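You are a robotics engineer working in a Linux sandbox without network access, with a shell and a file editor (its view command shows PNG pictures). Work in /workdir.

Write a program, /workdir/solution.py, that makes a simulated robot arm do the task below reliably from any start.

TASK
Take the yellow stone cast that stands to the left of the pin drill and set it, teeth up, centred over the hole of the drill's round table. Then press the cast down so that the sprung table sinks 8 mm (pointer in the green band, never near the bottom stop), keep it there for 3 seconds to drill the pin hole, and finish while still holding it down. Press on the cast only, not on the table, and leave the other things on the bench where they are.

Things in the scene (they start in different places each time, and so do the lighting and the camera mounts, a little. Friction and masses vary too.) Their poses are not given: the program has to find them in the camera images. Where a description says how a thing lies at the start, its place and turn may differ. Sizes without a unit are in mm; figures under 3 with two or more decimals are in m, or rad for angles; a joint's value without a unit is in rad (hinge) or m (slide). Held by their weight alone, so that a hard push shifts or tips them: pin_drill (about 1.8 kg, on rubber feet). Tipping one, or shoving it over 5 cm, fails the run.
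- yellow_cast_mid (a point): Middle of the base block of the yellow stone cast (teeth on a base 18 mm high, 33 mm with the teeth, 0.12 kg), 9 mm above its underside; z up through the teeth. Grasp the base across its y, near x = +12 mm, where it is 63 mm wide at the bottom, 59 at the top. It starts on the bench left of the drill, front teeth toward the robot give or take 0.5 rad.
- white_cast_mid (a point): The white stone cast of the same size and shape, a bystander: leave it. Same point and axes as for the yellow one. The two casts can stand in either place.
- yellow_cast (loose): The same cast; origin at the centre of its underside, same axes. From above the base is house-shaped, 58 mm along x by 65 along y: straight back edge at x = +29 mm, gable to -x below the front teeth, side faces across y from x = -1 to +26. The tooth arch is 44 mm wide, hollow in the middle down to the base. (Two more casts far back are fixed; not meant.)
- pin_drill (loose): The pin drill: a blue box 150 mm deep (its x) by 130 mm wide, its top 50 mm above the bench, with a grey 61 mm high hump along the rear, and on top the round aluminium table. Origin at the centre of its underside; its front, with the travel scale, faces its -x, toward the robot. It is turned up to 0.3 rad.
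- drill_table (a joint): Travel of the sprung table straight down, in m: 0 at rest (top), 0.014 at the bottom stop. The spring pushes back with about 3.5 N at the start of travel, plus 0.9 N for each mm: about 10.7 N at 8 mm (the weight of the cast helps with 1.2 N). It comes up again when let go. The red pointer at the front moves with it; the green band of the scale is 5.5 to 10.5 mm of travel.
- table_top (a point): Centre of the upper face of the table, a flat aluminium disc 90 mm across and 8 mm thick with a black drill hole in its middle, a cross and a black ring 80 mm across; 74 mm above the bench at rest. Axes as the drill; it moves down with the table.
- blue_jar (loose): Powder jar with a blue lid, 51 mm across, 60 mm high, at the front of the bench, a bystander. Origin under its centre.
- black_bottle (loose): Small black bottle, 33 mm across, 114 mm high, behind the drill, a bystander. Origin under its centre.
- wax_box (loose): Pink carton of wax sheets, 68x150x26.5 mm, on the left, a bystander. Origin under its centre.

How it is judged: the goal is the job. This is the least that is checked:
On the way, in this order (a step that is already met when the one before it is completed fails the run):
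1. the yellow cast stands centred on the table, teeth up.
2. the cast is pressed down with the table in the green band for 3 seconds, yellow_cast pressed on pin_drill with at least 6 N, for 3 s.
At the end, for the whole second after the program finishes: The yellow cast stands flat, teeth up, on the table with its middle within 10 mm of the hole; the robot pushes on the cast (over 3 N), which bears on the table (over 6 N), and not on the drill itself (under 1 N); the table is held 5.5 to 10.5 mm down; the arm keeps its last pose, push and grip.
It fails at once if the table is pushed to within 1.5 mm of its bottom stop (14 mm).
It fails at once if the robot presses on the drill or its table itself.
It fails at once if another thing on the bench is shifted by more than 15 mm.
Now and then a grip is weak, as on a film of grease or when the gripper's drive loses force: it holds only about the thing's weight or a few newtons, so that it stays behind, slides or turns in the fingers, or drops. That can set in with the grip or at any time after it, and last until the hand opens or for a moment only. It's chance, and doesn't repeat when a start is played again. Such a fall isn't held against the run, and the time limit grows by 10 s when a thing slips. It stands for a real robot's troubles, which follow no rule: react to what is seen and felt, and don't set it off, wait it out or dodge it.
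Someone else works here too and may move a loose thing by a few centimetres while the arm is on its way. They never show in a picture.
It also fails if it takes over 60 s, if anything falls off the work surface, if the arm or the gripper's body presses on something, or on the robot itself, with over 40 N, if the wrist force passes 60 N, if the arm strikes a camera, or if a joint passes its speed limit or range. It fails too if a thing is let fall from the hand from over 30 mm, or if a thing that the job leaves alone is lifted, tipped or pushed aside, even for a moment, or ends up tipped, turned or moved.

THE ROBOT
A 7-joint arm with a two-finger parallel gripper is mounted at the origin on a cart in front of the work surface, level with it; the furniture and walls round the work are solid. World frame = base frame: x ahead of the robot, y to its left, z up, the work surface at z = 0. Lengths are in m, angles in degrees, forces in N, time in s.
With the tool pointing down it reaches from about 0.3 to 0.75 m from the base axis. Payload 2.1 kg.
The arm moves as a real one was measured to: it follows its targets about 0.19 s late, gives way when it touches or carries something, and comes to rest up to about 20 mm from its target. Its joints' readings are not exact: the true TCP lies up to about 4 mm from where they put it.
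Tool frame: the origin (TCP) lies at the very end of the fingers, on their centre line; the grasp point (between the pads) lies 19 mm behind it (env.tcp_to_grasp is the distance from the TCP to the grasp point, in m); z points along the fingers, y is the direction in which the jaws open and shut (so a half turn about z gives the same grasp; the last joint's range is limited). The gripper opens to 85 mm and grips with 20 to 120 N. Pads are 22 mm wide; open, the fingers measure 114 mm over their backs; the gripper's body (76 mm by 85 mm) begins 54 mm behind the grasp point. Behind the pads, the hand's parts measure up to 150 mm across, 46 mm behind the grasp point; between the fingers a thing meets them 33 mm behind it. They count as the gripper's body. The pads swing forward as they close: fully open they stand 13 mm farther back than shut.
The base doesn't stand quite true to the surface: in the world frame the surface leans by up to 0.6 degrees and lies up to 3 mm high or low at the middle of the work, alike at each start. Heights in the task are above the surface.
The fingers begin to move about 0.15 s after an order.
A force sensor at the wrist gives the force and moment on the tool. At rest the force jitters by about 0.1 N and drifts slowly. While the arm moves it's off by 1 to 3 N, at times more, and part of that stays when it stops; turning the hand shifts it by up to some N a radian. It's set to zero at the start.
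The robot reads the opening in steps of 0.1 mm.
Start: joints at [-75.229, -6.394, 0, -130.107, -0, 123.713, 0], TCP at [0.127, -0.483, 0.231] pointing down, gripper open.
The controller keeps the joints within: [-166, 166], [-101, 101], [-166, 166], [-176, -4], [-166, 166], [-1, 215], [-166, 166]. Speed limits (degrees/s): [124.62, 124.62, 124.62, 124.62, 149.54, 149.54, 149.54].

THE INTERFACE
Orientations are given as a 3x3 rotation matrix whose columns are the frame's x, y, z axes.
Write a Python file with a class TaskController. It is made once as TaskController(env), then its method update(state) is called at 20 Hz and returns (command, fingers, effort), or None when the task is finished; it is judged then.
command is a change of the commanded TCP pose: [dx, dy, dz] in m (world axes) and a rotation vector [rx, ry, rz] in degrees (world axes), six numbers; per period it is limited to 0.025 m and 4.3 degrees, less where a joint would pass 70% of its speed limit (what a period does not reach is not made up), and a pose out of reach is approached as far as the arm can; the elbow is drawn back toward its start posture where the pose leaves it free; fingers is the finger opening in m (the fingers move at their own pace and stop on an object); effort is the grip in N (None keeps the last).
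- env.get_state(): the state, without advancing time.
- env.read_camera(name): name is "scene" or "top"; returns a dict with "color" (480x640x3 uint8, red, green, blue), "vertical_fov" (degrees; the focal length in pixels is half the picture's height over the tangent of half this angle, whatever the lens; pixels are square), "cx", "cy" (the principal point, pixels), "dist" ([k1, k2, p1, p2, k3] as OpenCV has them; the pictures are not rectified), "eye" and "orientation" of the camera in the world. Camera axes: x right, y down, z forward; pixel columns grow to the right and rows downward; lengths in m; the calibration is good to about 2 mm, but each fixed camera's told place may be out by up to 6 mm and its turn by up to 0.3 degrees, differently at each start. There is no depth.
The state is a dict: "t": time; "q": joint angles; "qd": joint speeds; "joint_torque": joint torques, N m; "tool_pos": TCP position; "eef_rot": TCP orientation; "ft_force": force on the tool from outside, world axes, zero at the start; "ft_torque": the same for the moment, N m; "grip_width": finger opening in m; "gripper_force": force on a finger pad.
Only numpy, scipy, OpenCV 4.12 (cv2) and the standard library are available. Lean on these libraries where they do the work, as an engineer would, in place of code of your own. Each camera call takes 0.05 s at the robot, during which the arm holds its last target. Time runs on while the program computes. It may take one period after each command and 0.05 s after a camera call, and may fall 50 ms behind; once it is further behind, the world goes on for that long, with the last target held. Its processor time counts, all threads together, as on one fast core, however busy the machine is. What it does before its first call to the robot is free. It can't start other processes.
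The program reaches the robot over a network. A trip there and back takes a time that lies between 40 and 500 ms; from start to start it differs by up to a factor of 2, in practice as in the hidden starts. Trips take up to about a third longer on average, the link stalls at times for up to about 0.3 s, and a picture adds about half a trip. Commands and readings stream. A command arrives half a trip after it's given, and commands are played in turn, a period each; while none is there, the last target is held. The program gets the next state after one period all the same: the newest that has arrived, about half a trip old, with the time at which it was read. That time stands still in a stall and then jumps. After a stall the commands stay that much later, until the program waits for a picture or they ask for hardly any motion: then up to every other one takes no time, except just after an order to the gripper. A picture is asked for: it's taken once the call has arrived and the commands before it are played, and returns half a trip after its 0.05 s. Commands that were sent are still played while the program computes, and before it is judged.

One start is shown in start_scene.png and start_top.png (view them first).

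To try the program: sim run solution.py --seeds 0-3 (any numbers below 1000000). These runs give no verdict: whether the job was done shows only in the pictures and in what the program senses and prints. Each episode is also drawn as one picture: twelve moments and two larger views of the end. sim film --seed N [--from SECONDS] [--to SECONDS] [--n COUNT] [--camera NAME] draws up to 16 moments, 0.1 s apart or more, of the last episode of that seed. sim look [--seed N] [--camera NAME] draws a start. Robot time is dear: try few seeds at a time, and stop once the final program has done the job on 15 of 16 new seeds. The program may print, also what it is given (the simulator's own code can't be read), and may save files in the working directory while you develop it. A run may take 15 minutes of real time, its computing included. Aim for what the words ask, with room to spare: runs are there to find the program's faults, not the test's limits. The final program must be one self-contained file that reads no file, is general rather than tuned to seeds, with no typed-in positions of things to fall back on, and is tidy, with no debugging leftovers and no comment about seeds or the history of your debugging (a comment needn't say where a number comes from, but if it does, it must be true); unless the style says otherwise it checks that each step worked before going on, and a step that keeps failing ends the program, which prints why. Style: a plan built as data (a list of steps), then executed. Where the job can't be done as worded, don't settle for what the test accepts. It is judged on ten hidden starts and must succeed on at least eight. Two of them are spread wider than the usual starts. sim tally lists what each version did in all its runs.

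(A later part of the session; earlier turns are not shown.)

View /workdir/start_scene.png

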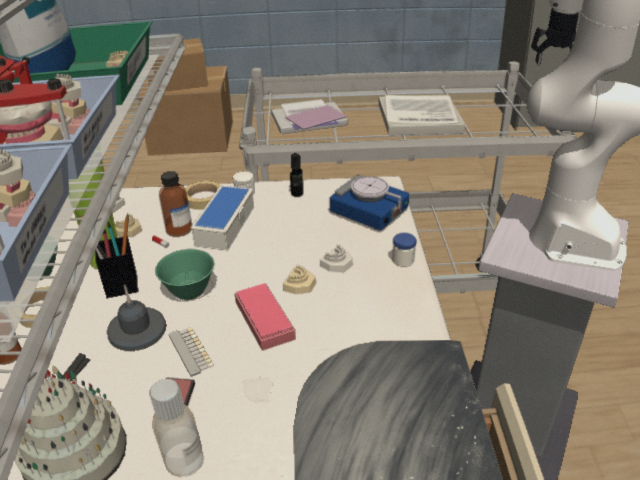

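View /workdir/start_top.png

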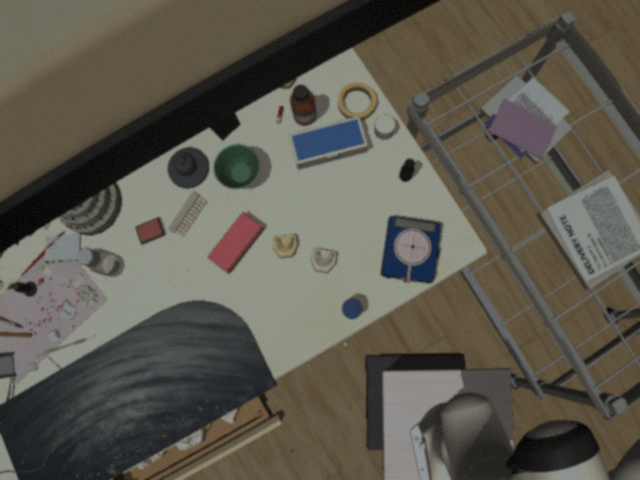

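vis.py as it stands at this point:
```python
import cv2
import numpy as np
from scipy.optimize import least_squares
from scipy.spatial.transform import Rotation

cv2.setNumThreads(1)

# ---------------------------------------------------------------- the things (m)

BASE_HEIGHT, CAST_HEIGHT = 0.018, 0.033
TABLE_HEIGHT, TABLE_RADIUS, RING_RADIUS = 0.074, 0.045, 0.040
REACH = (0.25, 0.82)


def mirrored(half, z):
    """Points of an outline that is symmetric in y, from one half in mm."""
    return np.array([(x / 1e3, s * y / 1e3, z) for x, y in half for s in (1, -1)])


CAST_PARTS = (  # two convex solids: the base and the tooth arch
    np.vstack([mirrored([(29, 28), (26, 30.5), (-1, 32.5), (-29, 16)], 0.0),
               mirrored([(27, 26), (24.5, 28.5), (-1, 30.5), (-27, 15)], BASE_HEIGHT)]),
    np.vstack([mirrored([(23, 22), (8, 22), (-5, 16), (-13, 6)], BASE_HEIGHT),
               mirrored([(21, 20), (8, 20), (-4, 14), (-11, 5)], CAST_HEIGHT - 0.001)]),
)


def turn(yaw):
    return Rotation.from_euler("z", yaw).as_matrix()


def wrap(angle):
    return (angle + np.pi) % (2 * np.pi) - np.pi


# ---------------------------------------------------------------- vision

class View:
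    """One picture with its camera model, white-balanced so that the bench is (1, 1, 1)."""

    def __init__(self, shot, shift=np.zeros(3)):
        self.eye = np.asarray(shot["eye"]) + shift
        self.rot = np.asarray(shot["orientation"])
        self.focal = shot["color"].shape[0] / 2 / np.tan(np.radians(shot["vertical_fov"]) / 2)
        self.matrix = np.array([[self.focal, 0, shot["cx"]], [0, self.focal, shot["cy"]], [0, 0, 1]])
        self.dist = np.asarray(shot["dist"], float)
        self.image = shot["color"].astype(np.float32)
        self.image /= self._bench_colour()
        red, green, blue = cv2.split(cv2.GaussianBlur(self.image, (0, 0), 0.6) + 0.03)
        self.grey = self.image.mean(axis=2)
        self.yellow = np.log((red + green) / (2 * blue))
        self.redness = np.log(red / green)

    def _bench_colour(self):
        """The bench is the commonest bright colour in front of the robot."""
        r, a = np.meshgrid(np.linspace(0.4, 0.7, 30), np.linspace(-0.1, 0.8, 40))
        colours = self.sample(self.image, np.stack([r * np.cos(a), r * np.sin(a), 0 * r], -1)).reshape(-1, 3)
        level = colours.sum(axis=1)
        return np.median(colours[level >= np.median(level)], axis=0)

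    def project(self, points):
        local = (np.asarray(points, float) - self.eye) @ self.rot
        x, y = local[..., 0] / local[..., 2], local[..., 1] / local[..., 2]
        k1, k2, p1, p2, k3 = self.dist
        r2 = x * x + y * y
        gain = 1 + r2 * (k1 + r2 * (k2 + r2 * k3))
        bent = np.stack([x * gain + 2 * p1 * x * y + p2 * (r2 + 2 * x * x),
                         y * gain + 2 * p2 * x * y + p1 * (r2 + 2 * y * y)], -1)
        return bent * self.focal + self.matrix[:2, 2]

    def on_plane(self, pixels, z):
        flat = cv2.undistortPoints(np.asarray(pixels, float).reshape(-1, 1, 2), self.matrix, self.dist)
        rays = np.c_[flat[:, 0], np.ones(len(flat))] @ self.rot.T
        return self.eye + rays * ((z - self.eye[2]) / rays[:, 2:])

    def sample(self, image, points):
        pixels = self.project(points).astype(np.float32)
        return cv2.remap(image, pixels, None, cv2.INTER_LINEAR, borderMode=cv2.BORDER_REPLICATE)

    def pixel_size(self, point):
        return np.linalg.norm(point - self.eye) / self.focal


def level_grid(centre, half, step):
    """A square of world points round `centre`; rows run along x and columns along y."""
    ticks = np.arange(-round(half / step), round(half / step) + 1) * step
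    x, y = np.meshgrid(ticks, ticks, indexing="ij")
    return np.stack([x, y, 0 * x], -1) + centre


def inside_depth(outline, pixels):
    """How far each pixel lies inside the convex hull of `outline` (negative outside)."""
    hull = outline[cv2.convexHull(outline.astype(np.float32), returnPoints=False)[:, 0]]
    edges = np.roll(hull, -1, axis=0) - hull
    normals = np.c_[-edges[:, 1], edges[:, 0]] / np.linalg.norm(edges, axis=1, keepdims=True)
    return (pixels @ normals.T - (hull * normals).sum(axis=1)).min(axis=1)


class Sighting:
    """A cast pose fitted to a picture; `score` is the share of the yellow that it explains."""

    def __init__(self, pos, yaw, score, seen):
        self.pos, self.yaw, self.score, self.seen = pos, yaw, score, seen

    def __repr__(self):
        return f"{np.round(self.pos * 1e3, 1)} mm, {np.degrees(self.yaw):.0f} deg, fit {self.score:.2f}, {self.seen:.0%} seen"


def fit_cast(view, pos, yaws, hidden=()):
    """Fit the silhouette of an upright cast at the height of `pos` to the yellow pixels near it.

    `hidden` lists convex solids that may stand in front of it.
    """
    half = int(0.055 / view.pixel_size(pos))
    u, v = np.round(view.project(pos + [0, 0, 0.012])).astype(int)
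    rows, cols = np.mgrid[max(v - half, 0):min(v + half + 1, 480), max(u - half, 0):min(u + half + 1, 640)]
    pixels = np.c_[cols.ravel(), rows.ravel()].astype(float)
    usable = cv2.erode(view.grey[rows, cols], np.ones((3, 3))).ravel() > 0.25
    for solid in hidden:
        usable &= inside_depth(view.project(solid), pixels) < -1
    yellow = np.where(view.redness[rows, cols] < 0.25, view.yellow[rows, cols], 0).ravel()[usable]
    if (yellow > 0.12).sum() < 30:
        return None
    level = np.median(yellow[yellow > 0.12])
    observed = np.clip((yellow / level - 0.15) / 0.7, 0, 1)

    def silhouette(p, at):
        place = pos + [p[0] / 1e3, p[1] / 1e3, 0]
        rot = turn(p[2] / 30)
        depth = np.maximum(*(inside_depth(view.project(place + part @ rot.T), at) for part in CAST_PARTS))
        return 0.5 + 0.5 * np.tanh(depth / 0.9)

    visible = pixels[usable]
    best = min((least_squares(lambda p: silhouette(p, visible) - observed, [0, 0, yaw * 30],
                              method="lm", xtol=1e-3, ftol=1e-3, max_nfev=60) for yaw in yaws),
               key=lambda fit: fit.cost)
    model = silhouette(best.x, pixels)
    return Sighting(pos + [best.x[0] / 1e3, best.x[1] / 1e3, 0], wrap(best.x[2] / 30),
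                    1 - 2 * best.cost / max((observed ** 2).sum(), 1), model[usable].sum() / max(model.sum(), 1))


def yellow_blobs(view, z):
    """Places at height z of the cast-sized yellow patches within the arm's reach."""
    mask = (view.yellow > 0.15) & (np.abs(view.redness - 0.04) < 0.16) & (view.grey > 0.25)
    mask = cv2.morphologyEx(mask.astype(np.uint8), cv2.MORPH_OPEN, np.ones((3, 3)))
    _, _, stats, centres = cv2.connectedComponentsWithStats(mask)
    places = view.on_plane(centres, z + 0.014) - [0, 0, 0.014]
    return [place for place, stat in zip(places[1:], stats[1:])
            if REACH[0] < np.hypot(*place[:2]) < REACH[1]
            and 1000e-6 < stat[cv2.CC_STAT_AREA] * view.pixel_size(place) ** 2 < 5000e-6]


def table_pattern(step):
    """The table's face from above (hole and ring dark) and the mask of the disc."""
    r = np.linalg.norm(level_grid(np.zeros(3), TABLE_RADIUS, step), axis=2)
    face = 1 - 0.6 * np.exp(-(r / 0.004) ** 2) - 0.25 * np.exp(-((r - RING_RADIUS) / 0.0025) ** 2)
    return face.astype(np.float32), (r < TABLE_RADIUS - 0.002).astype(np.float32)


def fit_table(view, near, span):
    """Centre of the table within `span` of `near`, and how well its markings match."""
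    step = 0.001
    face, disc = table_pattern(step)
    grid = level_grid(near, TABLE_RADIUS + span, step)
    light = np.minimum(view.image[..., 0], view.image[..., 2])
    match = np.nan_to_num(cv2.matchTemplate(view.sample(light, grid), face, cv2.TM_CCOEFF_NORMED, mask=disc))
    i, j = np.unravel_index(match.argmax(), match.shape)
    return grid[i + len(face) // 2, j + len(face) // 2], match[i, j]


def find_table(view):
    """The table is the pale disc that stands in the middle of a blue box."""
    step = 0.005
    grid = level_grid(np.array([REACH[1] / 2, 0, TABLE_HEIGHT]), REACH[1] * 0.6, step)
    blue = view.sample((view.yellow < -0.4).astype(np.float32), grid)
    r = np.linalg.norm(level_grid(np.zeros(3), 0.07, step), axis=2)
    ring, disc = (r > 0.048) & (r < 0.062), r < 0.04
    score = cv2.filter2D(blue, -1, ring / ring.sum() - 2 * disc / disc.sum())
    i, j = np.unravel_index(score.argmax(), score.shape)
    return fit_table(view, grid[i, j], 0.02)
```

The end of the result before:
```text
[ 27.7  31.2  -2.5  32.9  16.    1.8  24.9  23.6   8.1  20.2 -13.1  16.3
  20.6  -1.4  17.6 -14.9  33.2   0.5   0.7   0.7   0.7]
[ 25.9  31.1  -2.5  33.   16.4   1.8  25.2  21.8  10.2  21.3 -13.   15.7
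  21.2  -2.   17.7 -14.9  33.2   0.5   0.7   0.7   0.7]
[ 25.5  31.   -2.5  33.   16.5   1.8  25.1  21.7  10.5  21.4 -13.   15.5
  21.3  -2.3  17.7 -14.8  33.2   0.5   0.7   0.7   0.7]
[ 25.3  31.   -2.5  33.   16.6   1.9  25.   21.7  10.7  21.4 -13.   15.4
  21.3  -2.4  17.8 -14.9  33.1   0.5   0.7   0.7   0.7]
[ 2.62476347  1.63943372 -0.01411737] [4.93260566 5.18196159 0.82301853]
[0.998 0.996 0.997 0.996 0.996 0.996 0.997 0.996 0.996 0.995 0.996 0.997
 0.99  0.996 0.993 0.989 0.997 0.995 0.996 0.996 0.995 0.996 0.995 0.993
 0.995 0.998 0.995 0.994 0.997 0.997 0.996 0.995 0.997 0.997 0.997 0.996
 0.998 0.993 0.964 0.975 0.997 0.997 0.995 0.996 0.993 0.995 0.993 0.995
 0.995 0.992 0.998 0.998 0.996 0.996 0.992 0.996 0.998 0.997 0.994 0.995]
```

```bash
cd /workdir; python3 - <<'E'
s=open('vis.py').read()
a=s.index('CAST_PARTS = (');b=s.index('def turn')
s=s[:a]+'''HALF_ARCH = np.array([(25, 21.5, 18), (25, 10.5, 18), (3, 21.5, 18), (-13, 0, 18),
                      (15.5, 21.5, 33), (15.5, 17.5, 33), (-2.5, 18, 33), (-15, 0, 33)]) / 1e3
CAST_PARTS = (  # convex solids: the base and the two halves of the tooth arch
    np.vstack([mirrored([(29, 25.5), (26, 31), (-2.5, 33), (-29, 16.5)], 0.0),
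               mirrored([(27, 24.5), (25.5, 29), (-2.5, 31), (-27, 15.5)], BASE_HEIGHT)]),
    HALF_ARCH, HALF_ARCH * [1, -1, 1],
)


'''+s[b:]
s=s.replace('''np.maximum(*(inside_depth(view.project(place + part @ rot.T), at) for part in CAST_PARTS))
        return 0.5 + 0.5 * np.tanh(depth / 0.9)''','''np.max([inside_depth(view.project(place + part @ rot.T), at) for part in CAST_PARTS], axis=0)
        return 0.5 + 0.5 * np.tanh((depth - 0.6) / 0.7)''')
open('vis.py','w').write(s)
E
cat > exp_tail.py <<'E'

import pickle
class TaskController:
    def __init__(s, env):
        s.env=env; s.g=None; s.log=[]; s.shots=[]; s.tag=''; s.open=.085; s.eff=50
    def update(s, st):
        s.st=st
        if s.g is None:
            s.cmd=st['tool_pos'].copy(); s.rot=Rotation.from_matrix(st['eef_rot']); s.ref=s.cmd.copy(); s.off=np.zeros(3); s.yaw=np.arctan2(st['eef_rot'][1,0],st['eef_rot'][0,0]); s.g=s.run(); s.roff=np.zeros(3)
        try: next(s.g)
        except StopIteration:
            pickle.dump((s.log,s.shots),open('/workdir/data/exp.pkl','wb')); return None
        R=Rotation.from_rotvec(s.roff)*s.R(); p=s.ref+s.off
        d=np.r_[p-s.cmd,(R*s.rot.inv()).as_rotvec(degrees=True)]; s.cmd=p; s.rot=R
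        s.log.append(dict(st,ref=s.ref.copy(),cmd=p,tag=s.tag,yaw=s.yaw,rerr=(s.R()*Rotation.from_matrix(st['eef_rot']).inv()).as_rotvec(degrees=True)))
        return d,s.open,s.eff
    def R(s): return Rotation.from_matrix(turn(s.yaw)@np.diag([1,-1,-1]))
    def shot(s):
        o={k:s.env.read_camera(k) for k in('top','scene')}; s.shots.append((s.tag,o,s.env.get_state())); return o
    def move(s,p,T,yaw=None,lin=False):
        a=s.ref.copy(); y=s.yaw; n=int(T*20)
        for i in range(1,n+1):
            u=i/n; u=u if lin else u*u*(3-2*u); s.ref=a+(p-a)*u
            if yaw is not None: s.yaw=y+(yaw-y)*u
            yield
    def wait(s,T):
        for i in range(int(T*20)): yield
    def settle(s,T):
        yield from s.wait(.7)
        for i in range(int(T*20)):
            s.off+=.08*(s.ref-s.st['tool_pos']); s.roff+=.08*(s.R()*Rotation.from_matrix(s.st['eef_rot']).inv()).as_rotvec(); yield
    def down(s,v,F,lim):
        f0=s.st['ft_force'][2]
        while s.st['ft_force'][2]-f0<F and s.st['tool_pos'][2]>lim:
            s.ref=s.ref-[0,0,v/20]; yield
    def run(s):
        o=s.shot(); T,S=View(o['top']),View(o['scene'])
        c=max([x for x in [fit_cast(T,p,[-.4,.4]) for p in yellow_blobs(T,0) if p[0]>.25 and p[1]>.1] if x],key=lambda x:x.score)
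        cs=fit_cast(S,c.pos,[c.yaw]); tt=find_table(T)[0]; ts=fit_table(S,tt,.03)[0]; print(c,cs,tt,ts)
        cp=c.pos*.6+cs.pos*.4; tp=tt*.6+ts*.4; g=turn(c.yaw)@[.011,0,0]
        s.tag='go'; yield from s.move(np.array([.42,-.1,.23]),2,-.3); yield from s.move(cp+g+[0,0,.10],2.2,c.yaw); yield from s.settle(2); s.shot()
        s.tag='low'; yield from s.move(cp+g+[0,0,.035],1); yield from s.settle(2); s.shot()
        s.tag='down'; yield from s.move(cp+g+[0,0,.0],1.5); yield from s.settle(1); s.shot()
        s.tag='close'; s.open=.0; yield from s.wait(1.5); s.shot()
        s.tag='lift'; yield from s.move(cp+g+[0,0,.1],1.2); yield from s.wait(.7); s.shot()
        s.tag='carry'; yield from s.move(tp+g+[0,0,.02],1.8); yield from s.settle(2); s.shot()
        s.tag='set'; yield from s.down(.01,2.5,.066); yield from s.wait(1); s.shot()
        s.tag='open'; s.open=.085; yield from s.wait(1); s.shot()
        s.tag='up'; yield from s.move(tp+[0,0,.05],1); s.open=.016; yield from s.settle(1.5); s.shot()
        s.tag='press'; f0=s.st['ft_force'][2]; yield from s.down(.008,1.5,.085); yield from s.wait(1); s.shot()
        s.tag='press2'; yield from s.down(.006,8.5-(s.st['ft_force'][2]-f0),s.st['tool_pos'][2]-.008); yield from s.wait(3); s.shot()
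E
cat vis.py exp_tail.py > exp.py; sim run exp.py --seeds 0 --film
cat > pl.py <<'E'
import pickle,sys,numpy as np
log,shots=pickle.load(open(sys.argv[1],'rb')); np.set_printoptions(suppress=True,linewidth=200,precision=1,floatmode='fixed')
k=int(sys.argv[2]); a,b=(float(sys.argv[3]),float(sys.argv[4])) if len(sys.argv)>3 else (0,99)
for l in log[::k]:
  if a<=l['t']<=b: print('%5.2f %-7s'%(l['t'],l['tag']),l['tool_pos']*1e3,'err',(l['tool_pos']-l['ref'])*1e3,'off',(l['cmd']-l['ref'])*1e3,'r',l['rerr'],'F',l['ft_force'],'w %.1f %.0f'%(l['grip_width']*1e3,l['gripper_force']))
E
python3 pl.py data/exp.pkl 4
```

```text
seed 0: ran (46.76 s, 0.15 s of it while the program computed)
  peaks (forces smoothed over 0.04 s; joint_speed as a share of its limit): {'wrist_N': 9.92, 'joint_speed': 0.27}
  printed:
    [529.7 278.7   0. ] mm, 17 deg, fit 1.00, 100% seen [516.2 281.1   0. ] mm, 18 deg, fit 1.00, 100% seen [0.51  0.076 0.074] [0.496 0.081 0.074]
seed 0 drawn, picture: /workdir/pics/film_3_0.png
1 run
 0.00 go      [ 127.3 -482.9  227.7] err [-0.5 -0.7 -0.0] off [0.0 0.0 0.0] r [-0.4 -0.1  0.1] F [0.0 0.0 0.0] w 85.4 0
 0.61 go      [ 127.3 -482.9  227.7] err [-12.6 -16.5  -0.1] off [0.0 0.0 0.0] r [-0.4 -0.1  2.5] F [0.0 0.0 0.1] w 85.4 0
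 0.79 go      [ 129.8 -481.0  226.5] err [-35.3 -47.5  -1.5] off [0.0 0.0 0.0] r [-0.5 -0.2  7.2] F [-1.5 -0.1 -0.3] w 84.9 0
 1.00 go      [ 146.7 -465.2  222.9] err [-53.3 -77.3  -5.3] off [0.0 0.0 0.0] r [-1.0 -0.6 11.5] F [-0.5 -0.4 -1.1] w 84.9 0
 1.19 go      [ 174.9 -434.2  223.0] err [ -66.1 -100.0   -5.6] off [0.0 0.0 0.0] r [-1.1 -0.9 14.6] F [-0.3 -0.8 -0.4] w 84.9 0
 1.41 go      [ 219.9 -381.4  225.1] err [ -64.8 -104.3   -3.8] off [0.0 0.0 0.0] r [-0.9 -0.8 15.4] F [-1.3  1.4 -1.2] w 84.9 0
 1.61 go      [ 264.6 -323.8  226.5] err [ -62.8 -102.7   -2.8] off [0.0 0.0 0.0] r [-0.5 -0.6 15.5] F [-0.5  2.4  1.4] w 84.9 0
 1.81 go      [ 308.1 -264.0  227.2] err [-57.7 -93.1  -2.4] off [0.0 0.0 0.0] r [-0.2 -0.3 14.5] F [-1.3  1.1 -1.5] w 84.9 0
 2.00 go      [ 345.4 -209.5  227.5] err [-50.9 -78.4  -2.3] off [0.0 0.0 0.0] r [ 0.1 -0.2 12.4] F [ 0.1 -0.2  0.7] w 84.9 0
 2.21 go      [ 373.4 -157.5  226.9] err [-41.9 -51.4  -3.0] off [0.0 0.0 0.0] r [ 0.4 -0.3  8.4] F [-3.1  0.1 -0.1] w 84.9 0
 2.40 go      [ 394.5 -123.3  229.8] err [-25.7 -23.8  -0.0] off [0.0 0.0 0.0] r [ 0.7 -0.1  3.8] F [-0.6  0.3 -1.1] w 84.9 0
 2.61 go      [ 409.5 -102.3  230.0] err [-14.6 -16.1   4.6] off [0.0 0.0 0.0] r [ 0.2 -0.1  1.8] F [-0.6  0.1 -0.4] w 84.9 0
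 2.81 go      [414.7 -94.8 227.4] err [-17.7 -36.3  11.5] off [0.0 0.0 0.0] r [-0.2 -0.2  3.2] F [-0.8 -0.8 -0.3] w 84.9 0
 3.01 go      [420.7 -78.7 222.4] err [-23.4 -59.2  19.7] off [0.0 0.0 0.0] r [-0.5 -0.1  4.7] F [-2.7 -2.5  0.2] w 84.9 0
 3.21 go      [430.5 -47.8 213.3] err [-27.7 -75.1  26.6] off [0.0 0.0 0.0] r [-0.8 -0.0  6.1] F [-1.7 -2.0  0.3] w 84.9 0
 3.41 go      [441.1  -5.7 198.8] err [-32.4 -84.2  29.3] off [0.0 0.0 0.0] r [-0.8  0.0  7.0] F [-2.5 -1.2  0.7] w 84.9 0
 3.60 go      [452.9  39.7 183.7] err [-36.1 -90.8  31.9] off [0.0 0.0 0.0] r [-0.4  0.1  7.5] F [-2.3 -0.3 -2.0] w 84.9 0
 3.81 go      [467.7  91.4 166.8] err [-36.1 -88.4  31.8] off [0.0 0.0 0.0] r [-0.1  0.2  7.0] F [-0.2 -1.0 -0.6] w 84.9 0
 4.00 go      [481.9 139.0 150.9] err [-35.0 -84.1  30.6] off [0.0 0.0 0.0] r [0.1 0.2 6.5] F [-2.6  0.5 -0.3] w 84.9 0
 4.21 go      [496.3 188.8 134.1] err [-30.7 -68.2  25.2] off [0.0 0.0 0.0] r [0.0 0.1 5.0] F [ 0.5 -0.9  0.7] w 84.9 0
 4.40 go      [507.7 230.0 120.4] err [-25.6 -47.8  18.7] off [0.0 0.0 0.0] r [-0.3 -0.1  3.3] F [-2.4  0.5 -0.2] w 84.9 0
 4.61 go      [518.7 262.7 107.9] err [-16.1 -20.3   7.9] off [0.0 0.0 0.0] r [-0.8 -0.2  0.9] F [-0.7  0.3 -0.1] w 84.9 0
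 4.81 go      [525.7 279.8 100.0] err [-9.1 -3.1  0.0] off [0.0 0.0 0.0] r [-1.1 -0.2 -0.2] F [-1.3 -0.7 -0.6] w 84.9 0
 5.01 go      [529.6 281.9  97.8] err [-5.2 -1.0 -2.2] off [0.0 0.0 0.0] r [-0.8  0.0 -0.3] F [-0.9 -0.8 -0.4] w 84.9 0
 5.20 go      [531.9 280.2  97.5] err [-2.9 -2.7 -2.5] off [0.0 0.0 0.0] r [-0.3  0.3 -0.3] F [-1.4 -1.3 -0.2] w 84.9 0
 5.40 go      [532.8 279.4  96.8] err [-2.0 -3.6 -3.2] off [0.5 0.8 0.7] r [ 0.0  0.4 -0.3] F [-1.5 -0.3 -0.4] w 84.9 0
 5.61 go      [533.1 279.9  96.3] err [-1.7 -3.1 -3.7] off [1.1 1.9 1.9] r [0.1 0.4 0.1] F [-1.3 -0.5 -0.0] w 84.9 0
 5.81 go      [534.3 281.4  97.0] err [-0.5 -1.6 -3.0] off [1.4 2.6 2.9] r [0.1 0.5 0.4] F [-1.0 -0.6 -0.0] w 84.9 0
 6.01 go      [535.6 283.0  98.0] err [ 0.7  0.1 -2.0] off [1.3 2.8 3.7] r [-0.0  0.6  0.8] F [-1.1 -0.3  0.1] w 84.9 0
 6.21 go      [536.5 284.1  98.7] err [ 1.7  1.1 -1.3] off [0.9 2.5 4.2] r [-0.2  0.7  0.8] F [-1.3 -0.7 -0.2] w 84.9 0
 6.41 go      [537.1 284.4  98.9] err [ 2.3  1.4 -1.1] off [0.2 2.1 4.6] r [-0.2  0.6  0.6] F [-1.1 -0.5 -0.2] w 84.9 0
 6.60 go      [536.9 284.1  98.9] err [ 2.1  1.2 -1.1] off [-0.5  1.7  4.9] r [-0.2  0.4  0.4] F [-1.2 -0.7 -0.2] w 84.9 0
 6.81 go      [536.5 283.8  98.9] err [ 1.7  0.9 -1.1] off [-1.1  1.4  5.3] r [-0.1  0.2  0.2] F [-1.2 -0.6 -0.2] w 84.9 0
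 7.00 go      [536.2 283.6  98.7] err [ 1.4  0.7 -1.3] off [-1.5  1.1  5.6] r [-0.0  0.1  0.0] F [-1.3 -0.2 -0.1] w 84.9 0
 7.21 go      [536.0 283.6  98.6] err [ 1.2  0.6 -1.4] off [-1.9  0.9  6.1] r [ 0.0 -0.0 -0.0] F [-1.4 -0.3 -0.1] w 84.9 0
 7.72 low     [535.9 283.6  98.2] err [1.1 0.7 2.2] off [-2.0  0.9  6.2] r [ 0.1 -0.1 -0.1] F [-1.2 -0.4 -0.3] w 84.9 0
 7.92 low     [536.0 283.4  98.1] err [ 1.2  0.4 16.4] off [-2.0  0.9  6.2] r [ 0.1 -0.1 -0.1] F [-1.0 -0.1  0.1] w 84.9 0
 8.12 low     [535.5 282.6  96.2] err [ 0.7 -0.3 33.5] off [-2.0  0.9  6.2] r [ 0.3 -0.2 -0.0] F [-1.2 -0.2  0.7] w 84.9 0
 8.32 low     [532.1 280.8  83.3] err [-2.7 -2.1 38.2] off [-2.0  0.9  6.2] r [ 0.8 -1.0 -0.1] F [-1.2 -2.2  1.2] w 84.9 0
 8.53 low     [531.6 280.8  62.5] err [-3.2 -2.2 27.1] off [-2.0  0.9  6.2] r [ 0.8 -1.3 -0.1] F [-1.2  0.1 -0.8] w 84.9 0
 8.72 low     [531.2 280.5  46.1] err [-3.6 -2.4 11.1] off [-2.0  0.9  6.2] r [ 0.9 -1.4 -0.1] F [-0.3 -0.6  0.2] w 84.9 0
 8.93 low     [530.8 280.4  39.6] err [-4.0 -2.6  4.6] off [-2.0  0.9  6.2] r [ 0.9 -1.5 -0.1] F [-1.5 -0.5 -0.3] w 84.9 0
 9.12 low     [531.0 280.6  39.6] err [-3.8 -2.3  4.6] off [-2.0  0.9  6.2] r [ 0.8 -1.4 -0.1] F [-1.4 -0.8  0.1] w 84.9 0
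 9.33 low     [531.0 280.7  39.5] err [-3.8 -2.3  4.5] off [-1.7  1.1  5.8] r [ 0.8 -1.4 -0.1] F [-1.3 -0.6  0.1] w 84.9 0
 9.53 low     [531.1 280.7  39.4] err [-3.7 -2.3  4.4] off [-0.5  1.8  4.4] r [ 0.8 -1.4 -0.1] F [-1.3 -0.7 -0.1] w 84.9 0
 9.72 low     [532.4 281.4  39.8] err [-2.4 -1.6  4.8] off [0.4 2.4 2.9] r [ 0.7 -1.1 -0.1] F [-1.5 -1.0 -0.4] w 84.9 0
 9.93 low     [534.5 282.6  40.2] err [-0.3 -0.4  5.2] off [0.8 2.6 1.3] r [ 0.4 -0.7 -0.0] F [-1.2 -0.7  0.1] w 84.9 0
10.13 low     [536.0 283.5  39.0] err [1.2 0.5 4.0] off [ 0.6  2.6 -0.2] r [ 0.2 -0.3 -0.0] F [-0.9 -0.3 -0.3] w 84.9 0
10.33 low     [536.2 283.7  36.9] err [1.4 0.8 1.9] off [ 0.1  2.3 -1.1] r [ 0.0 -0.1 -0.0] F [-0.9 -0.8 -0.1] w 84.9 0
10.53 low     [535.9 283.6  35.4] err [1.1 0.6 0.4] off [-0.3  2.1 -1.4] r [-0.0  0.0 -0.0] F [-1.2 -0.6  0.1] w 84.9 0
10.72 low     [535.5 283.4  34.6] err [ 0.7  0.5 -0.4] off [-0.5  2.0 -1.3] r [-0.1  0.1  0.0] F [-1.0 -0.7  0.2] w 84.9 0
10.93 low     [535.2 283.3  34.2] err [ 0.4  0.3 -0.8] off [-0.7  1.8 -1.1] r [-0.1  0.1  0.0] F [-1.2 -0.6  0.1] w 84.9 0
11.12 low     [535.1 283.2  34.1] err [ 0.3  0.2 -0.9] off [-0.8  1.8 -0.8] r [-0.0  0.0  0.0] F [-1.2 -0.6  0.0] w 84.9 0
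11.32 down    [535.1 283.2  34.1] err [ 0.3  0.2 -0.8] off [-0.9  1.7 -0.6] r [-0.0  0.0  0.0] F [-1.3 -0.5  0.0] w 84.9 0
11.88 down    [535.1 283.1  34.0] err [0.3 0.2 1.6] off [-0.9  1.7 -0.6] r [-0.0  0.0 -0.0] F [-1.2 -0.6 -0.0] w 84.9 0
12.07 down    [534.9 283.0  33.8] err [0.1 0.0 6.4] off [-0.9  1.7 -0.6] r [-0.0  0.0  0.0] F [-1.0 -0.4 -0.0] w 84.9 0
12.28 down    [534.4 282.8  31.5] err [-0.4 -0.2 10.5] off [-0.9  1.7 -0.6] r [-0.0  0.0 -0.0] F [-1.5  0.1  0.0] w 84.9 0
12.47 down    [534.0 282.7  25.7] err [-0.8 -0.3 11.7] off [-0.9  1.7 -0.6] r [-0.0  0.0 -0.0] F [-1.6 -0.1  0.4] w 84.9 0
12.68 down    [533.5 282.4  18.5] err [-1.3 -0.5 10.9] off [-0.9  1.7 -0.6] r [-0.0  0.0 -0.0] F [-1.4 -0.8 -0.3] w 84.9 0
12.88 down    [533.0 282.2  11.1] err [-1.8 -0.8  8.5] off [-0.9  1.7 -0.6] r [-0.0 -0.0 -0.0] F [-1.5 -0.5  0.2] w 84.9 0
13.08 down    [532.5 282.0   5.1] err [-2.3 -1.0  5.0] off [-0.9  1.7 -0.6] r [-0.1 -0.0 -0.0] F [-0.3 -0.5  0.4] w 84.9 0
13.28 down    [532.1 281.8   1.0] err [-2.7 -1.2  1.0] off [-0.9  1.7 -0.6] r [-0.1 -0.0 -0.0] F [-1.4 -0.9 -0.6] w 84.9 0
13.48 down    [532.0 281.7  -0.2] err [-2.8 -1.3 -0.2] off [-0.9  1.7 -0.6] r [-0.1 -0.0 -0.0] F [-1.7 -0.5 -0.0] w 84.9 0
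13.68 down    [532.0 281.8  -0.2] err [-2.8 -1.2 -0.2] off [-0.9  1.7 -0.6] r [-0.1 -0.0 -0.0] F [-1.5 -0.6  0.1] w 84.9 0
13.88 down    [532.0 281.8  -0.2] err [-2.8 -1.2 -0.2] off [-0.7  1.8 -0.6] r [-0.1 -0.0 -0.0] F [-1.5 -0.7 -0.1] w 84.9 0
14.07 down    [532.0 281.8  -0.2] err [-2.8 -1.2 -0.2] off [ 0.2  2.2 -0.5] r [-0.1 -0.0 -0.0] F [-1.5 -0.6  0.0] w 84.9 0
14.28 down    [532.1 281.7  -0.2] err [-2.7 -1.3 -0.2] off [ 1.1  2.6 -0.5] r [-0.0 -0.0 -0.0] F [-1.6 -0.6  0.1] w 84.9 0
14.48 down    [532.1 281.6  -0.2] err [-2.7 -1.3 -0.2] off [ 2.0  3.0 -0.4] r [-0.0 -0.0 -0.0] F [-1.6 -0.6  0.1] w 84.9 0
14.68 down    [532.1 281.6  -0.2] err [-2.7 -1.4 -0.2] off [ 2.8  3.4 -0.3] r [-0.0 -0.0 -0.0] F [-1.6 -0.6 -0.0] w 84.9 0
14.87 close   [532.1 281.6  -0.2] err [-2.7 -1.4 -0.2] off [ 3.5  3.8 -0.3] r [-0.0  0.0  0.0] F [-1.6 -0.6 -0.1] w 84.9 0
15.38 close   [533.0 282.0   0.4] err [-1.8 -1.0  0.4] off [ 3.5  3.8 -0.3] r [-0.0  0.1  0.0] F [-1.5 -0.8  0.1] w 84.9 0
15.58 close   [533.3 282.1   1.0] err [-1.5 -0.8  1.0] off [ 3.5  3.8 -0.3] r [-0.1  0.1  0.0] F [-7.5 -4.7  6.4] w 60.4 52
15.77 close   [534.2 282.9   1.3] err [-0.7 -0.0  1.3] off [ 3.5  3.8 -0.3] r [-0.1  0.2 -0.0] F [-1.6 -1.0  1.3] w 60.3 54
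15.97 close   [534.2 283.0   1.3] err [-0.6 -0.0  1.3] off [ 3.5  3.8 -0.3] r [-0.1  0.2 -0.0] F [-1.8 -0.5  1.7] w 60.3 54
16.18 close   [534.2 283.0   1.3] err [-0.6 -0.0  1.3] off [ 3.5  3.8 -0.3] r [-0.1  0.2 -0.0] F [-1.8 -0.7  1.7] w 60.3 54
16.38 close   [534.2 283.0   1.3] err [-0.6 -0.0  1.3] off [ 3.5  3.8 -0.3] r [-0.1  0.2 -0.0] F [-1.8 -0.6  1.8] w 60.3 54
16.57 close   [534.2 283.0   1.3] err [-0.6 -0.0  1.3] off [ 3.5  3.8 -0.3] r [-0.1  0.2 -0.0] F [-1.6 -0.5  1.7] w 60.3 54
17.09 lift    [534.2 283.0   1.3] err [-0.6 -0.0 -3.0] off [ 3.5  3.8 -0.3] r [-0.1  0.2 -0.0] F [-1.6 -0.6  1.7] w 60.3 54
17.28 lift    [534.3 283.0   1.3] err [ -0.6   0.0 -19.2] off [ 3.5  3.8 -0.3] r [-0.1  0.2 -0.0] F [-1.8 -0.6  1.3] w 60.3 54
17.48 lift    [535.9 283.6   2.6] err [  1.1   0.7 -41.2] off [ 3.5  3.8 -0.3] r [-0.2  0.4  0.0] F [-0.9 -0.7 -2.5] w 60.3 53
17.69 lift    [541.1 286.1  14.7] err [  6.3   3.1 -53.7] off [ 3.5  3.8 -0.3] r [-0.5  1.1  0.0] F [-2.4 -0.2 -2.1] w 60.3 53
17.90 lift    [543.5 287.0  41.0] err [  8.7   4.0 -47.8] off [ 3.5  3.8 -0.3] r [-0.5  1.2  0.0] F [-0.7  0.6 -2.0] w 60.3 53
18.09 lift    [543.9 287.2  66.4] err [  9.1   4.2 -33.1] off [ 3.5  3.8 -0.3] r [-0.5  1.3  0.0] F [-1.9 -0.8 -0.4] w 60.3 53
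18.29 lift    [543.4 286.9  84.8] err [  8.6   3.9 -15.2] off [ 3.5  3.8 -0.3] r [-0.5  1.4  0.1] F [-0.4 -1.0 -0.5] w 60.3 53
18.49 lift    [543.0 286.8  91.1] err [ 8.2  3.8 -8.9] off [ 3.5  3.8 -0.3] r [-0.5  1.4  0.1] F [-1.1 -0.7 -0.6] w 60.3 53
18.69 lift    [542.7 286.6  91.0] err [ 7.9  3.6 -9.0] off [ 3.5  3.8 -0.3] r [-0.5  1.3  0.1] F [-1.2 -0.6 -1.2] w 60.3 53
18.90 carry   [542.7 286.5  91.0] err [ 8.0  4.0 -9.0] off [ 3.5  3.8 -0.3] r [-0.5  1.3  0.0] F [-1.1 -0.7 -1.2] w 60.3 53
19.40 carry   [542.7 286.5  91.0] err [ 9.0 14.1 -8.7] off [ 3.5  3.8 -0.3] r [-0.5  1.3  0.0] F [-1.2 -0.7 -1.3] w 60.3 53
19.60 carry   [544.1 283.7  90.9] err [12.4 32.3 -8.2] off [ 3.5  3.8 -0.3] r [-0.4  1.3  0.0] F [-0.7  0.4 -1.4] w 60.3 53
19.80 carry   [544.9 271.1  88.8] err [16.0 48.1 -9.4] off [ 3.5  3.8 -0.3] r [-0.0  1.0 -0.1] F [-1.7  0.4 -1.5] w 60.3 53
19.99 carry   [542.2 247.0  87.5] err [16.5 56.4 -9.8] off [ 3.5  3.8 -0.3] r [ 0.4  0.3 -0.1] F [-0.4 -0.4 -1.0] w 60.3 53
20.20 carry   [538.8 212.4  87.8] err [16.4 55.3 -8.4] off [ 3.5  3.8 -0.3] r [ 0.6 -0.3 -0.0] F [-1.5 -1.0 -0.5] w 60.3 53
20.39 carry   [535.4 179.1  87.4] err [16.1 52.9 -7.9] off [ 3.5  3.8 -0.3] r [ 0.6 -0.4 -0.0] F [-0.9  0.2 -0.8] w 60.3 53
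20.59 carry   [531.3 145.8  86.5] err [14.5 44.6 -8.0] off [ 3.5  3.8 -0.3] r [ 0.6 -0.5  0.0] F [-0.1 -0.7 -2.1] w 60.3 53
20.79 carry   [527.4 116.8  86.0] err [12.2 31.5 -8.1] off [ 3.5  3.8 -0.3] r [ 0.5 -0.6  0.0] F [-1.6 -1.6 -1.1] w 60.3 53
20.99 carry   [524.3  96.0  85.7] err [ 9.4 14.7 -8.3] off [ 3.5  3.8 -0.3] r [ 0.5 -0.7  0.0] F [-1.5 -1.8 -1.0] w 60.3 53
21.20 carry   [522.2  85.0  85.7] err [ 7.3  3.7 -8.3] off [ 3.5  3.8 -0.3] r [ 0.4 -0.7 -0.0] F [-1.1 -1.1 -0.6] w 60.3 53
21.40 carry   [521.5  83.9  85.8] err [ 6.6  2.6 -8.2] off [ 3.5  3.8 -0.3] r [ 0.4 -0.7 -0.0] F [-1.2 -0.3 -0.9] w 60.3 53
21.60 carry   [521.5  83.9  85.8] err [ 6.6  2.6 -8.2] off [ 3.5  3.8 -0.3] r [ 0.4 -0.7 -0.0] F [-1.1 -0.2 -0.9] w 60.3 53
21.79 carry   [521.5  83.8  85.8] err [ 6.6  2.5 -8.2] off [1.9 3.2 1.7] r [ 0.4 -0.7  0.0] F [-1.1 -0.0 -0.9] w 60.3 53
22.00 carry   [521.3  83.6  86.1] err [ 6.4  2.3 -7.9] off [-0.2  2.4  4.3] r [ 0.4 -0.6  0.0] F [-1.3 -0.0 -0.9] w 60.3 53
22.15 carry   [520.4  83.1  87.4] err [ 5.5  1.8 -6.6] off [-2.1  1.8  6.5] r [ 0.3 -0.5  0.1] F [-1.1 -0.3 -1.6] w 60.3 53
22.38 carry   [518.1  82.1  90.7] err [ 3.2  0.8 -3.3] off [-3.6  1.3  8.4] r [ 0.1 -0.3  0.0] F [-1.2 -0.0 -1.2] w 60.3 53
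22.59 carry   [516.8  81.9  92.2] err [ 2.0  0.6 -1.8] off [-4.4  1.1  9.0] r [ 0.1 -0.2  0.0] F [-1.3 -0.4 -1.0] w 60.3 53
22.79 carry   [515.5  81.5  93.5] err [ 0.6  0.2 -0.5] off [-4.7  1.0  9.4] r [ 0.0 -0.1  0.0] F [-0.9 -0.5 -1.6] w 60.3 53
22.99 carry   [514.3  81.2  94.9] err [-0.6 -0.1  0.9] off [-4.7  1.0  9.2] r [-0.1  0.0 -0.0] F [-1.5 -0.4 -1.3] w 60.3 53
23.20 carry   [513.5  81.1  95.5] err [-1.4 -0.2  1.5] off [-4.3  1.0  8.8] r [-0.1  0.1 -0.0] F [-1.5 -0.5 -1.2] w 60.3 53
23.39 carry   [513.2  81.2  95.6] err [-1.6 -0.1  1.6] off [-3.8  1.1  8.3] r [-0.2  0.1 -0.0] F [-1.2 -0.5 -1.3] w 60.3 53
23.59 carry   [513.2  81.3  95.5] err [-1.7  0.1  1.5] off [-3.3  1.1  7.8] r [-0.2  0.1 -0.0] F [-0.9 -0.6 -1.1] w 60.3 53
24.43 set     [513.1  81.7  95.5] err [-1.7  0.4  3.0] off [-3.1  1.1  7.7] r [-0.2  0.1 -0.0] F [-1.0 -0.7 -1.4] w 60.3 53
24.63 set     [513.2  81.7  95.5] err [-1.7  0.4  5.0] off [-3.1  1.1  7.7] r [-0.2  0.1 -0.0] F [-1.1 -0.6 -1.4] w 60.3 53
24.82 set     [513.0  81.7  95.1] err [-1.9  0.4  6.6] off [-3.1  1.1  7.7] r [-0.3  0.1 -0.0] F [-1.3 -0.5 -1.6] w 60.3 53
25.03 set     [512.3  81.7  94.1] err [-2.6  0.4  7.6] off [-3.1  1.1  7.7] r [-0.3  0.2 -0.0] F [-1.0 -0.7 -1.6] w 60.3 53
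25.23 set     [511.7  81.6  93.2] err [-3.2  0.3  8.7] off [-3.1  1.1  7.7] r [-0.3  0.2 -0.0] F [-1.0 -1.0 -1.2] w 60.3 53
25.43 set     [511.0  81.6  92.3] err [-3.9  0.3  9.8] off [-3.1  1.1  7.7] r [-0.3  0.2 -0.0] F [-1.1 -0.5 -1.6] w 60.3 53
25.63 set     [510.4  81.5  91.3] err [-4.5  0.2 10.8] off [-3.1  1.1  7.7] r [-0.3  0.3 -0.0] F [-1.2 -0.8 -1.1] w 60.3 53
25.78 set     [510.2  81.5  90.1] err [-4.7  0.2 11.6] off [-3.1  1.1  7.7] r [-0.4  0.3 -0.0] F [-1.2 -0.3 -0.8] w 60.3 53
26.03 set     [510.1  81.5  87.5] err [-4.8  0.2 11.0] off [-3.1  1.1  7.7] r [-0.4  0.3 -0.0] F [-1.1 -0.8 -0.6] w 60.3 53
26.23 set     [510.2  81.5  86.1] err [-4.7  0.2 11.6] off [-3.1  1.1  7.7] r [-0.3  0.3 -0.0] F [-1.3 -0.8 -0.9] w 60.3 53
26.43 set     [510.2  81.5  84.6] err [-4.7  0.2 12.1] off [-3.1  1.1  7.7] r [-0.4  0.3 -0.0] F [-1.2 -1.0 -1.2] w 60.3 53
26.63 set     [510.2  81.5  82.4] err [-4.7  0.2 11.9] off [-3.1  1.1  7.7] r [-0.4  0.3 -0.0] F [-1.5 -0.5 -1.3] w 60.3 53
26.83 set     [510.2  81.5  80.4] err [-4.7  0.2 11.9] off [-3.1  1.1  7.7] r [-0.4  0.3 -0.0] F [-1.8 -0.9 -1.3] w 60.3 53
26.92 set     [510.2  81.5  79.5] err [-4.7  0.2 13.0] off [-3.1  1.1  7.7] r [-0.3  0.3 -0.0] F [-1.3 -0.6 -1.4] w 60.3 53
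27.23 set     [510.2  81.5  76.4] err [-4.7  0.2 11.9] off [-3.1  1.1  7.7] r [-0.3  0.3 -0.0] F [-1.0 -0.4 -1.5] w 60.3 53
27.43 set     [510.3  81.5  75.7] err [-4.6  0.2 13.2] off [-3.1  1.1  7.7] r [-0.4  0.3 -0.0] F [-1.5 -0.6  0.8] w 60.3 54
27.62 set     [510.4  81.5  75.7] err [-4.5  0.2 14.2] off [-3.1  1.1  7.7] r [-0.4  0.4  0.0] F [-2.0 -0.7  2.1] w 60.3 54
27.83 set     [510.4  81.5  75.4] err [-4.5  0.2 13.9] off [-3.1  1.1  7.7] r [-0.4  0.4  0.0] F [-2.3 -0.5  2.5] w 60.3 54
28.03 set     [510.4  81.6  74.9] err [-4.5  0.3 13.4] off [-3.1  1.1  7.7] r [-0.4  0.5  0.0] F [-2.3 -0.6  3.2] w 60.3 54
28.23 set     [510.4  81.6  74.9] err [-4.5  0.3 13.4] off [-3.1  1.1  7.7] r [-0.4  0.5  0.0] F [-2.4 -0.7  3.0] w 60.3 54
28.42 set     [510.4  81.6  74.9] err [-4.5  0.3 13.4] off [-3.1  1.1  7.7] r [-0.4  0.5  0.0] F [-2.5 -0.6  3.2] w 60.3 54
29.06 open    [510.4  81.6  74.9] err [-4.5  0.3 13.4] off [-3.1  1.1  7.7] r [-0.4  0.5  0.0] F [-2.4 -0.6  3.1] w 60.3 54
29.27 open    [510.5  81.6  74.8] err [-4.4  0.3 13.3] off [-3.1  1.1  7.7] r [-0.4  0.5  0.0] F [-1.3 -0.6  0.5] w 64.9 0
29.47 open    [510.6  81.7  71.6] err [-4.3  0.4 10.1] off [-3.1  1.1  7.7] r [-0.4  0.5  0.0] F [-1.1 -0.4 -0.2] w 84.9 0
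29.67 open    [510.4  81.6  70.0] err [-4.5  0.3  8.5] off [-3.1  1.1  7.7] r [-0.4  0.5  0.0] F [-1.3 -0.5 -0.4] w 84.9 0
29.86 open    [510.5  81.7  70.0] err [-4.4  0.4  8.5] off [-3.1  1.1  7.7] r [-0.4  0.5  0.0] F [-1.1 -0.4 -0.1] w 84.9 0
30.49 up      [510.5  81.7  70.0] err [-4.1  0.5  6.8] off [-3.1  1.1  7.7] r [-0.4  0.5  0.0] F [-1.2 -0.4 -0.1] w 84.9 0
30.69 up      [510.5  81.7  70.0] err [-2.2  1.1 -5.0] off [-3.1  1.1  7.7] r [-0.4  0.5  0.0] F [-1.2 -0.5 -0.1] w 84.9 0
30.89 up      [510.7  81.6  70.5] err [  1.1   2.0 -22.2] off [-3.1  1.1  7.7] r [-0.4  0.5  0.0] F [-1.6 -0.6 -0.5] w 84.9 0
31.09 up      [514.4  82.0  80.4] err [  7.7   3.3 -30.1] off [-3.1  1.1  7.7] r [-0.6  1.3  0.1] F [-1.0 -0.8 -0.2] w 84.9 0
31.27 up      [514.2  81.9  97.9] err [  9.6   3.8 -24.4] off [-3.1  1.1  7.7] r [-0.7  1.6  0.1] F [-1.0  0.8 -1.2] w 84.9 0
31.48 up      [512.7  81.6 116.9] err [ 8.3  3.6 -7.1] off [-3.1  1.1  7.7] r [-0.8  1.7  0.1] F [-1.5 -0.3  1.0] w 84.9 0
31.69 up      [511.3  81.4 126.9] err [6.9 3.4 2.9] off [-3.1  1.1  7.7] r [-0.9  1.8  0.1] F [-1.4 -0.2  0.3] w 81.5 0
31.82 up      [510.6  81.3 126.9] err [6.2 3.3 2.9] off [-3.1  1.1  7.7] r [-0.9  1.8  0.1] F [-0.7 -0.4  0.2] w 64.7 0
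32.08 up      [509.5  81.1 126.0] err [5.1 3.1 2.0] off [-3.1  1.1  7.7] r [-0.9  1.7  0.1] F [-0.9 -0.5 -0.0] w 23.7 0
32.29 up      [509.5  81.1 126.0] err [5.1 3.1 2.0] off [-4.8  0.1  7.0] r [-0.9  1.7  0.1] F [-0.8 -0.5  0.0] w 16.0 0
32.49 up      [508.6  81.0 125.7] err [4.2 3.0 1.7] off [-6.3 -0.9  6.4] r [-0.9  1.5  0.1] F [-0.8  0.1  0.2] w 16.0 0
32.68 up      [506.3  80.7 124.9] err [1.9 2.7 0.9] off [-7.2 -1.8  6.0] r [-0.8  1.0  0.1] F [-1.1 -0.7  0.3] w 16.0 0
32.88 up      [504.0  80.4 124.2] err [-0.4  2.4  0.2] off [-7.3 -2.6  5.9] r [-0.7  0.5  0.1] F [-1.1 -0.9  0.1] w 16.0 0
33.09 up      [502.4  80.0 123.6] err [-2.0  2.0 -0.4] off [-6.8 -3.3  6.0] r [-0.7  0.2  0.1] F [-1.2 -0.2  0.3] w 16.0 0
33.29 up      [501.6  79.3 123.3] err [-2.8  1.3 -0.7] off [-6.0 -3.8  6.1] r [-0.5  0.0 -0.1] F [-1.0 -0.1  0.3] w 16.0 0
33.49 up      [501.3  78.6 123.2] err [-3.1  0.6 -0.8] off [-5.0 -4.1  6.4] r [-0.3 -0.0 -0.2] F [-1.0 -0.1  0.2] w 16.0 0
33.99 press   [501.3  77.7 123.2] err [-3.1 -0.3 -0.0] off [-4.5 -4.1  6.5] r [-0.1 -0.0 -0.4] F [-1.0 -0.6  0.0] w 16.0 0
34.20 press   [501.3  77.7 123.2] err [-3.1 -0.3  1.6] off [-4.5 -4.1  6.5] r [-0.1 -0.0 -0.4] F [-1.1 -0.5  0.0] w 16.0 0
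34.39 press   [501.3  77.7 123.2] err [-3.1 -0.3  3.2] off [-4.5 -4.1  6.5] r [-0.1 -0.0 -0.4] F [-1.2 -0.5  0.1] w 16.0 0
34.60 press   [501.3  77.6 123.2] err [-3.1 -0.4  4.8] off [-4.5 -4.1  6.5] r [-0.1 -0.0 -0.4] F [-1.1 -0.5  0.2] w 16.0 0
34.79 press   [501.3  77.6 123.2] err [-3.1 -0.4  6.4] off [-4.5 -4.1  6.5] r [-0.1 -0.0 -0.4] F [-1.1 -0.4  0.2] w 16.0 0
34.98 press   [501.3  77.6 123.2] err [-3.1 -0.4  8.0] off [-4.5 -4.1  6.5] r [-0.1 -0.0 -0.4] F [-1.0 -0.5  0.1] w 16.0 0
35.20 press   [501.3  77.5 123.0] err [-3.1 -0.5  9.4] off [-4.5 -4.1  6.5] r [-0.1 -0.0 -0.4] F [-1.2 -0.4  0.2] w 16.0 0
35.39 press   [500.9  77.4 122.0] err [-3.5 -0.6 10.0] off [-4.5 -4.1  6.5] r [-0.1 -0.1 -0.4] F [-1.0 -0.6  0.1] w 16.0 0
35.59 press   [500.2  77.3 120.4] err [-4.2 -0.7 10.0] off [-4.5 -4.1  6.5] r [-0.1 -0.3 -0.4] F [-1.0 -1.1  0.1] w 16.0 0
35.80 press   [499.6  77.1 118.9] err [-4.8 -0.9 10.1] off [-4.5 -4.1  6.5] r [-0.0 -0.5 -0.4] F [-1.1 -0.7 -0.0] w 16.0 0
35.99 press   [499.0  77.0 117.5] err [-5.4 -1.0 10.3] off [-4.5 -4.1  6.5] r [ 0.0 -0.6 -0.4] F [-1.2 -0.9  0.4] w 16.0 0
36.20 press   [498.4  76.9 116.1] err [-6.0 -1.1 10.5] off [-4.5 -4.1  6.5] r [ 0.0 -0.8 -0.4] F [-1.3 -0.8  0.3] w 16.0 0
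36.40 press   [497.8  76.8 114.6] err [-6.6 -1.2 10.6] off [-4.5 -4.1  6.5] r [ 0.1 -1.0 -0.4] F [-1.2 -0.2 -0.2] w 16.0 0
36.60 press   [497.2  76.6 113.2] err [-7.2 -1.4 10.8] off [-4.5 -4.1  6.5] r [ 0.1 -1.1 -0.4] F [-1.1 -0.2 -0.0] w 16.0 0
36.80 press   [496.6  76.5 111.8] err [-7.8 -1.5 11.0] off [-4.5 -4.1  6.5] r [ 0.1 -1.3 -0.4] F [-1.3 -0.5  0.1] w 16.0 0
37.00 press   [496.3  76.4 110.4] err [-8.1 -1.6 11.2] off [-4.5 -4.1  6.5] r [ 0.1 -1.4 -0.4] F [-0.7 -0.5  0.3] w 16.0 0
37.19 press   [496.5  76.4 108.9] err [-7.9 -1.6 11.3] off [-4.5 -4.1  6.5] r [ 0.2 -1.4 -0.4] F [-0.9 -0.9  0.3] w 16.0 0
37.40 press   [496.7  76.4 107.3] err [-7.7 -1.6 11.3] off [-4.5 -4.1  6.5] r [ 0.2 -1.4 -0.4] F [-0.9 -0.9  0.2] w 16.0 0
37.60 press   [496.9  76.4 105.7] err [-7.5 -1.6 11.3] off [-4.5 -4.1  6.5] r [ 0.2 -1.4 -0.4] F [-1.1 -0.8 -0.2] w 16.0 0
37.80 press   [496.9  76.4 105.4] err [-7.5 -1.6 11.0] off [-4.5 -4.1  6.5] r [ 0.2 -1.4 -0.4] F [-2.1 -0.9  2.5] w 16.0 1
38.00 press   [496.9  76.4 105.4] err [-7.5 -1.6 11.0] off [-4.5 -4.1  6.5] r [ 0.2 -1.4 -0.4] F [-2.1 -0.9  2.6] w 16.0 1
38.20 press   [497.0  76.4 105.4] err [-7.4 -1.6 11.0] off [-4.5 -4.1  6.5] r [ 0.2 -1.4 -0.4] F [-2.1 -1.0  2.7] w 16.0 1
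38.39 press   [496.9  76.4 105.4] err [-7.5 -1.6 11.0] off [-4.5 -4.1  6.5] r [ 0.2 -1.4 -0.4] F [-2.0 -1.0  2.5] w 16.0 1
38.59 press   [497.0  76.4 105.4] err [-7.4 -1.6 11.0] off [-4.5 -4.1  6.5] r [ 0.2 -1.4 -0.4] F [-2.0 -1.0  2.6] w 16.0 1
39.20 press2  [496.9  76.4 105.4] err [-7.5 -1.6 12.2] off [-4.5 -4.1  6.5] r [ 0.2 -1.4 -0.4] F [-2.1 -0.9  2.5] w 16.0 1
39.40 press2  [497.0  76.4 105.3] err [-7.4 -1.6 13.3] off [-4.5 -4.1  6.5] r [ 0.2 -1.4 -0.4] F [-2.3 -1.0  2.9] w 16.0 1
39.60 press2  [497.0  76.4 104.8] err [-7.4 -1.6 14.0] off [-4.5 -4.1  6.5] r [ 0.2 -1.4 -0.4] F [-2.5 -0.6  3.4] w 16.0 2
39.79 press2  [497.0  76.4 104.2] err [-7.4 -1.6 14.6] off [-4.5 -4.1  6.5] r [ 0.2 -1.4 -0.4] F [-2.8 -0.8  3.8] w 16.0 2
39.98 press2  [497.3  76.4 103.8] err [-7.1 -1.6 15.4] off [-4.5 -4.1  6.5] r [ 0.2 -1.3 -0.4] F [-2.7 -0.6  4.0] w 16.0 2
40.20 press2  [497.5  76.4 103.2] err [-6.9 -1.6 16.0] off [-4.5 -4.1  6.5] r [ 0.2 -1.3 -0.4] F [-2.8 -0.6  4.6] w 16.0 2
40.39 press2  [497.6  76.4 102.7] err [-6.8 -1.6 16.7] off [-4.5 -4.1  6.5] r [ 0.2 -1.3 -0.4] F [-3.3 -0.7  5.0] w 16.0 2
40.58 press2  [497.7  76.4 102.2] err [-6.7 -1.6 17.4] off [-4.5 -4.1  6.5] r [ 0.2 -1.3 -0.4] F [-3.1 -0.5  5.3] w 16.0 3
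40.79 press2  [497.7  76.4 101.7] err [-6.7 -1.6 18.1] off [-4.5 -4.1  6.5] r [ 0.2 -1.3 -0.4] F [-3.4 -0.3  6.0] w 16.0 3
40.99 press2  [497.7  76.4 101.2] err [-6.7 -1.6 18.8] off [-4.5 -4.1  6.5] r [ 0.2 -1.2 -0.4] F [-3.7 -0.4  6.4] w 16.0 3
41.20 press2  [497.7  76.4 100.7] err [-6.7 -1.6 19.5] off [-4.5 -4.1  6.5] r [ 0.2 -1.2 -0.4] F [-3.7 -0.2  6.8] w 16.0 3
41.40 press2  [497.8  76.4 100.1] err [-6.6 -1.6 20.1] off [-4.5 -4.1  6.5] r [ 0.2 -1.2 -0.4] F [-3.7 -0.4  7.1] w 16.0 4
41.59 press2  [497.8  76.4  99.6] err [-6.6 -1.6 20.8] off [-4.5 -4.1  6.5] r [ 0.2 -1.2 -0.4] F [-4.0 -0.3  7.5] w 16.0 4
41.80 press2  [497.8  76.4  99.1] err [-6.6 -1.6 21.5] off [-4.5 -4.1  6.5] r [ 0.2 -1.1 -0.4] F [-4.1 -0.2  8.1] w 16.0 4
41.99 press2  [497.9  76.4  98.6] err [-6.5 -1.6 22.2] off [-4.5 -4.1  6.5] r [ 0.2 -1.1 -0.4] F [-4.1 -0.2  8.4] w 16.0 4
42.19 press2  [497.9  76.4  98.1] err [-6.5 -1.6 22.0] off [-4.5 -4.1  6.5] r [ 0.2 -1.1 -0.4] F [-4.0 -0.2  8.7] w 16.0 4
42.39 press2  [497.9  76.4  97.7] err [-6.5 -1.6 21.6] off [-4.5 -4.1  6.5] r [ 0.2 -1.1 -0.4] F [-4.3 -0.3  9.0] w 16.0 5
42.59 press2  [497.9  76.4  97.7] err [-6.5 -1.6 21.6] off [-4.5 -4.1  6.5] r [ 0.2 -1.1 -0.4] F [-4.3 -0.2  9.0] w 16.0 5
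42.79 press2  [497.9  76.4  97.7] err [-6.5 -1.6 21.6] off [-4.5 -4.1  6.5] r [ 0.2 -1.1 -0.4] F [-4.3 -0.4  9.0] w 16.0 5
43.00 press2  [497.9  76.4  97.7] err [-6.5 -1.6 21.6] off [-4.5 -4.1  6.5] r [ 0.2 -1.1 -0.4] F [-4.4 -0.4  9.1] w 16.0 5
43.18 press2  [497.9  76.4  97.7] err [-6.5 -1.6 21.6] off [-4.5 -4.1  6.5] r [ 0.2 -1.1 -0.4] F [-4.5 -0.3  9.0] w 16.0 5
43.40 press2  [497.9  76.4  97.7] err [-6.5 -1.6 21.6] off [-4.5 -4.1  6.5] r [ 0.2 -1.1 -0.4] F [-4.3 -0.4  9.1] w 16.0 5
43.60 press2  [497.9  76.4  97.7] err [-6.5 -1.6 21.6] off [-4.5 -4.1  6.5] r [ 0.2 -1.1 -0.4] F [-4.5 -0.3  9.1] w 16.0 5
43.80 press2  [497.9  76.4  97.7] err [-6.5 -1.6 21.6] off [-4.5 -4.1  6.5] r [ 0.2 -1.1 -0.4] F [-4.5 -0.2  9.1] w 16.0 5
43.88 press2  [497.9  76.4  97.7] err [-6.5 -1.6 21.6] off [-4.5 -4.1  6.5] r [ 0.2 -1.1 -0.4] F [-4.3 -0.3  9.0] w 16.0 5
44.19 press2  [497.9  76.4  97.7] err [-6.5 -1.6 21.6] off [-4.5 -4.1  6.5] r [ 0.2 -1.1 -0.4] F [-4.3 -0.3  9.0] w 16.0 5
44.40 press2  [497.9  76.4  97.7] err [-6.5 -1.6 21.6] off [-4.5 -4.1  6.5] r [ 0.2 -1.1 -0.4] F [-4.4 -0.3  9.0] w 16.0 5
44.60 press2  [497.9  76.4  97.7] err [-6.5 -1.6 21.6] off [-4.5 -4.1  6.5] r [ 0.2 -1.1 -0.4] F [-4.5 -0.3  8.9] w 16.0 5
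44.80 press2  [497.9  76.4  97.7] err [-6.5 -1.6 21.6] off [-4.5 -4.1  6.5] r [ 0.2 -1.1 -0.4] F [-4.5 -0.3  9.0] w 16.0 5
44.99 press2  [497.9  76.4  97.7] err [-6.5 -1.6 21.6] off [-4.5 -4.1  6.5] r [ 0.2 -1.1 -0.4] F [-4.4 -0.3  9.0] w 16.0 5
```

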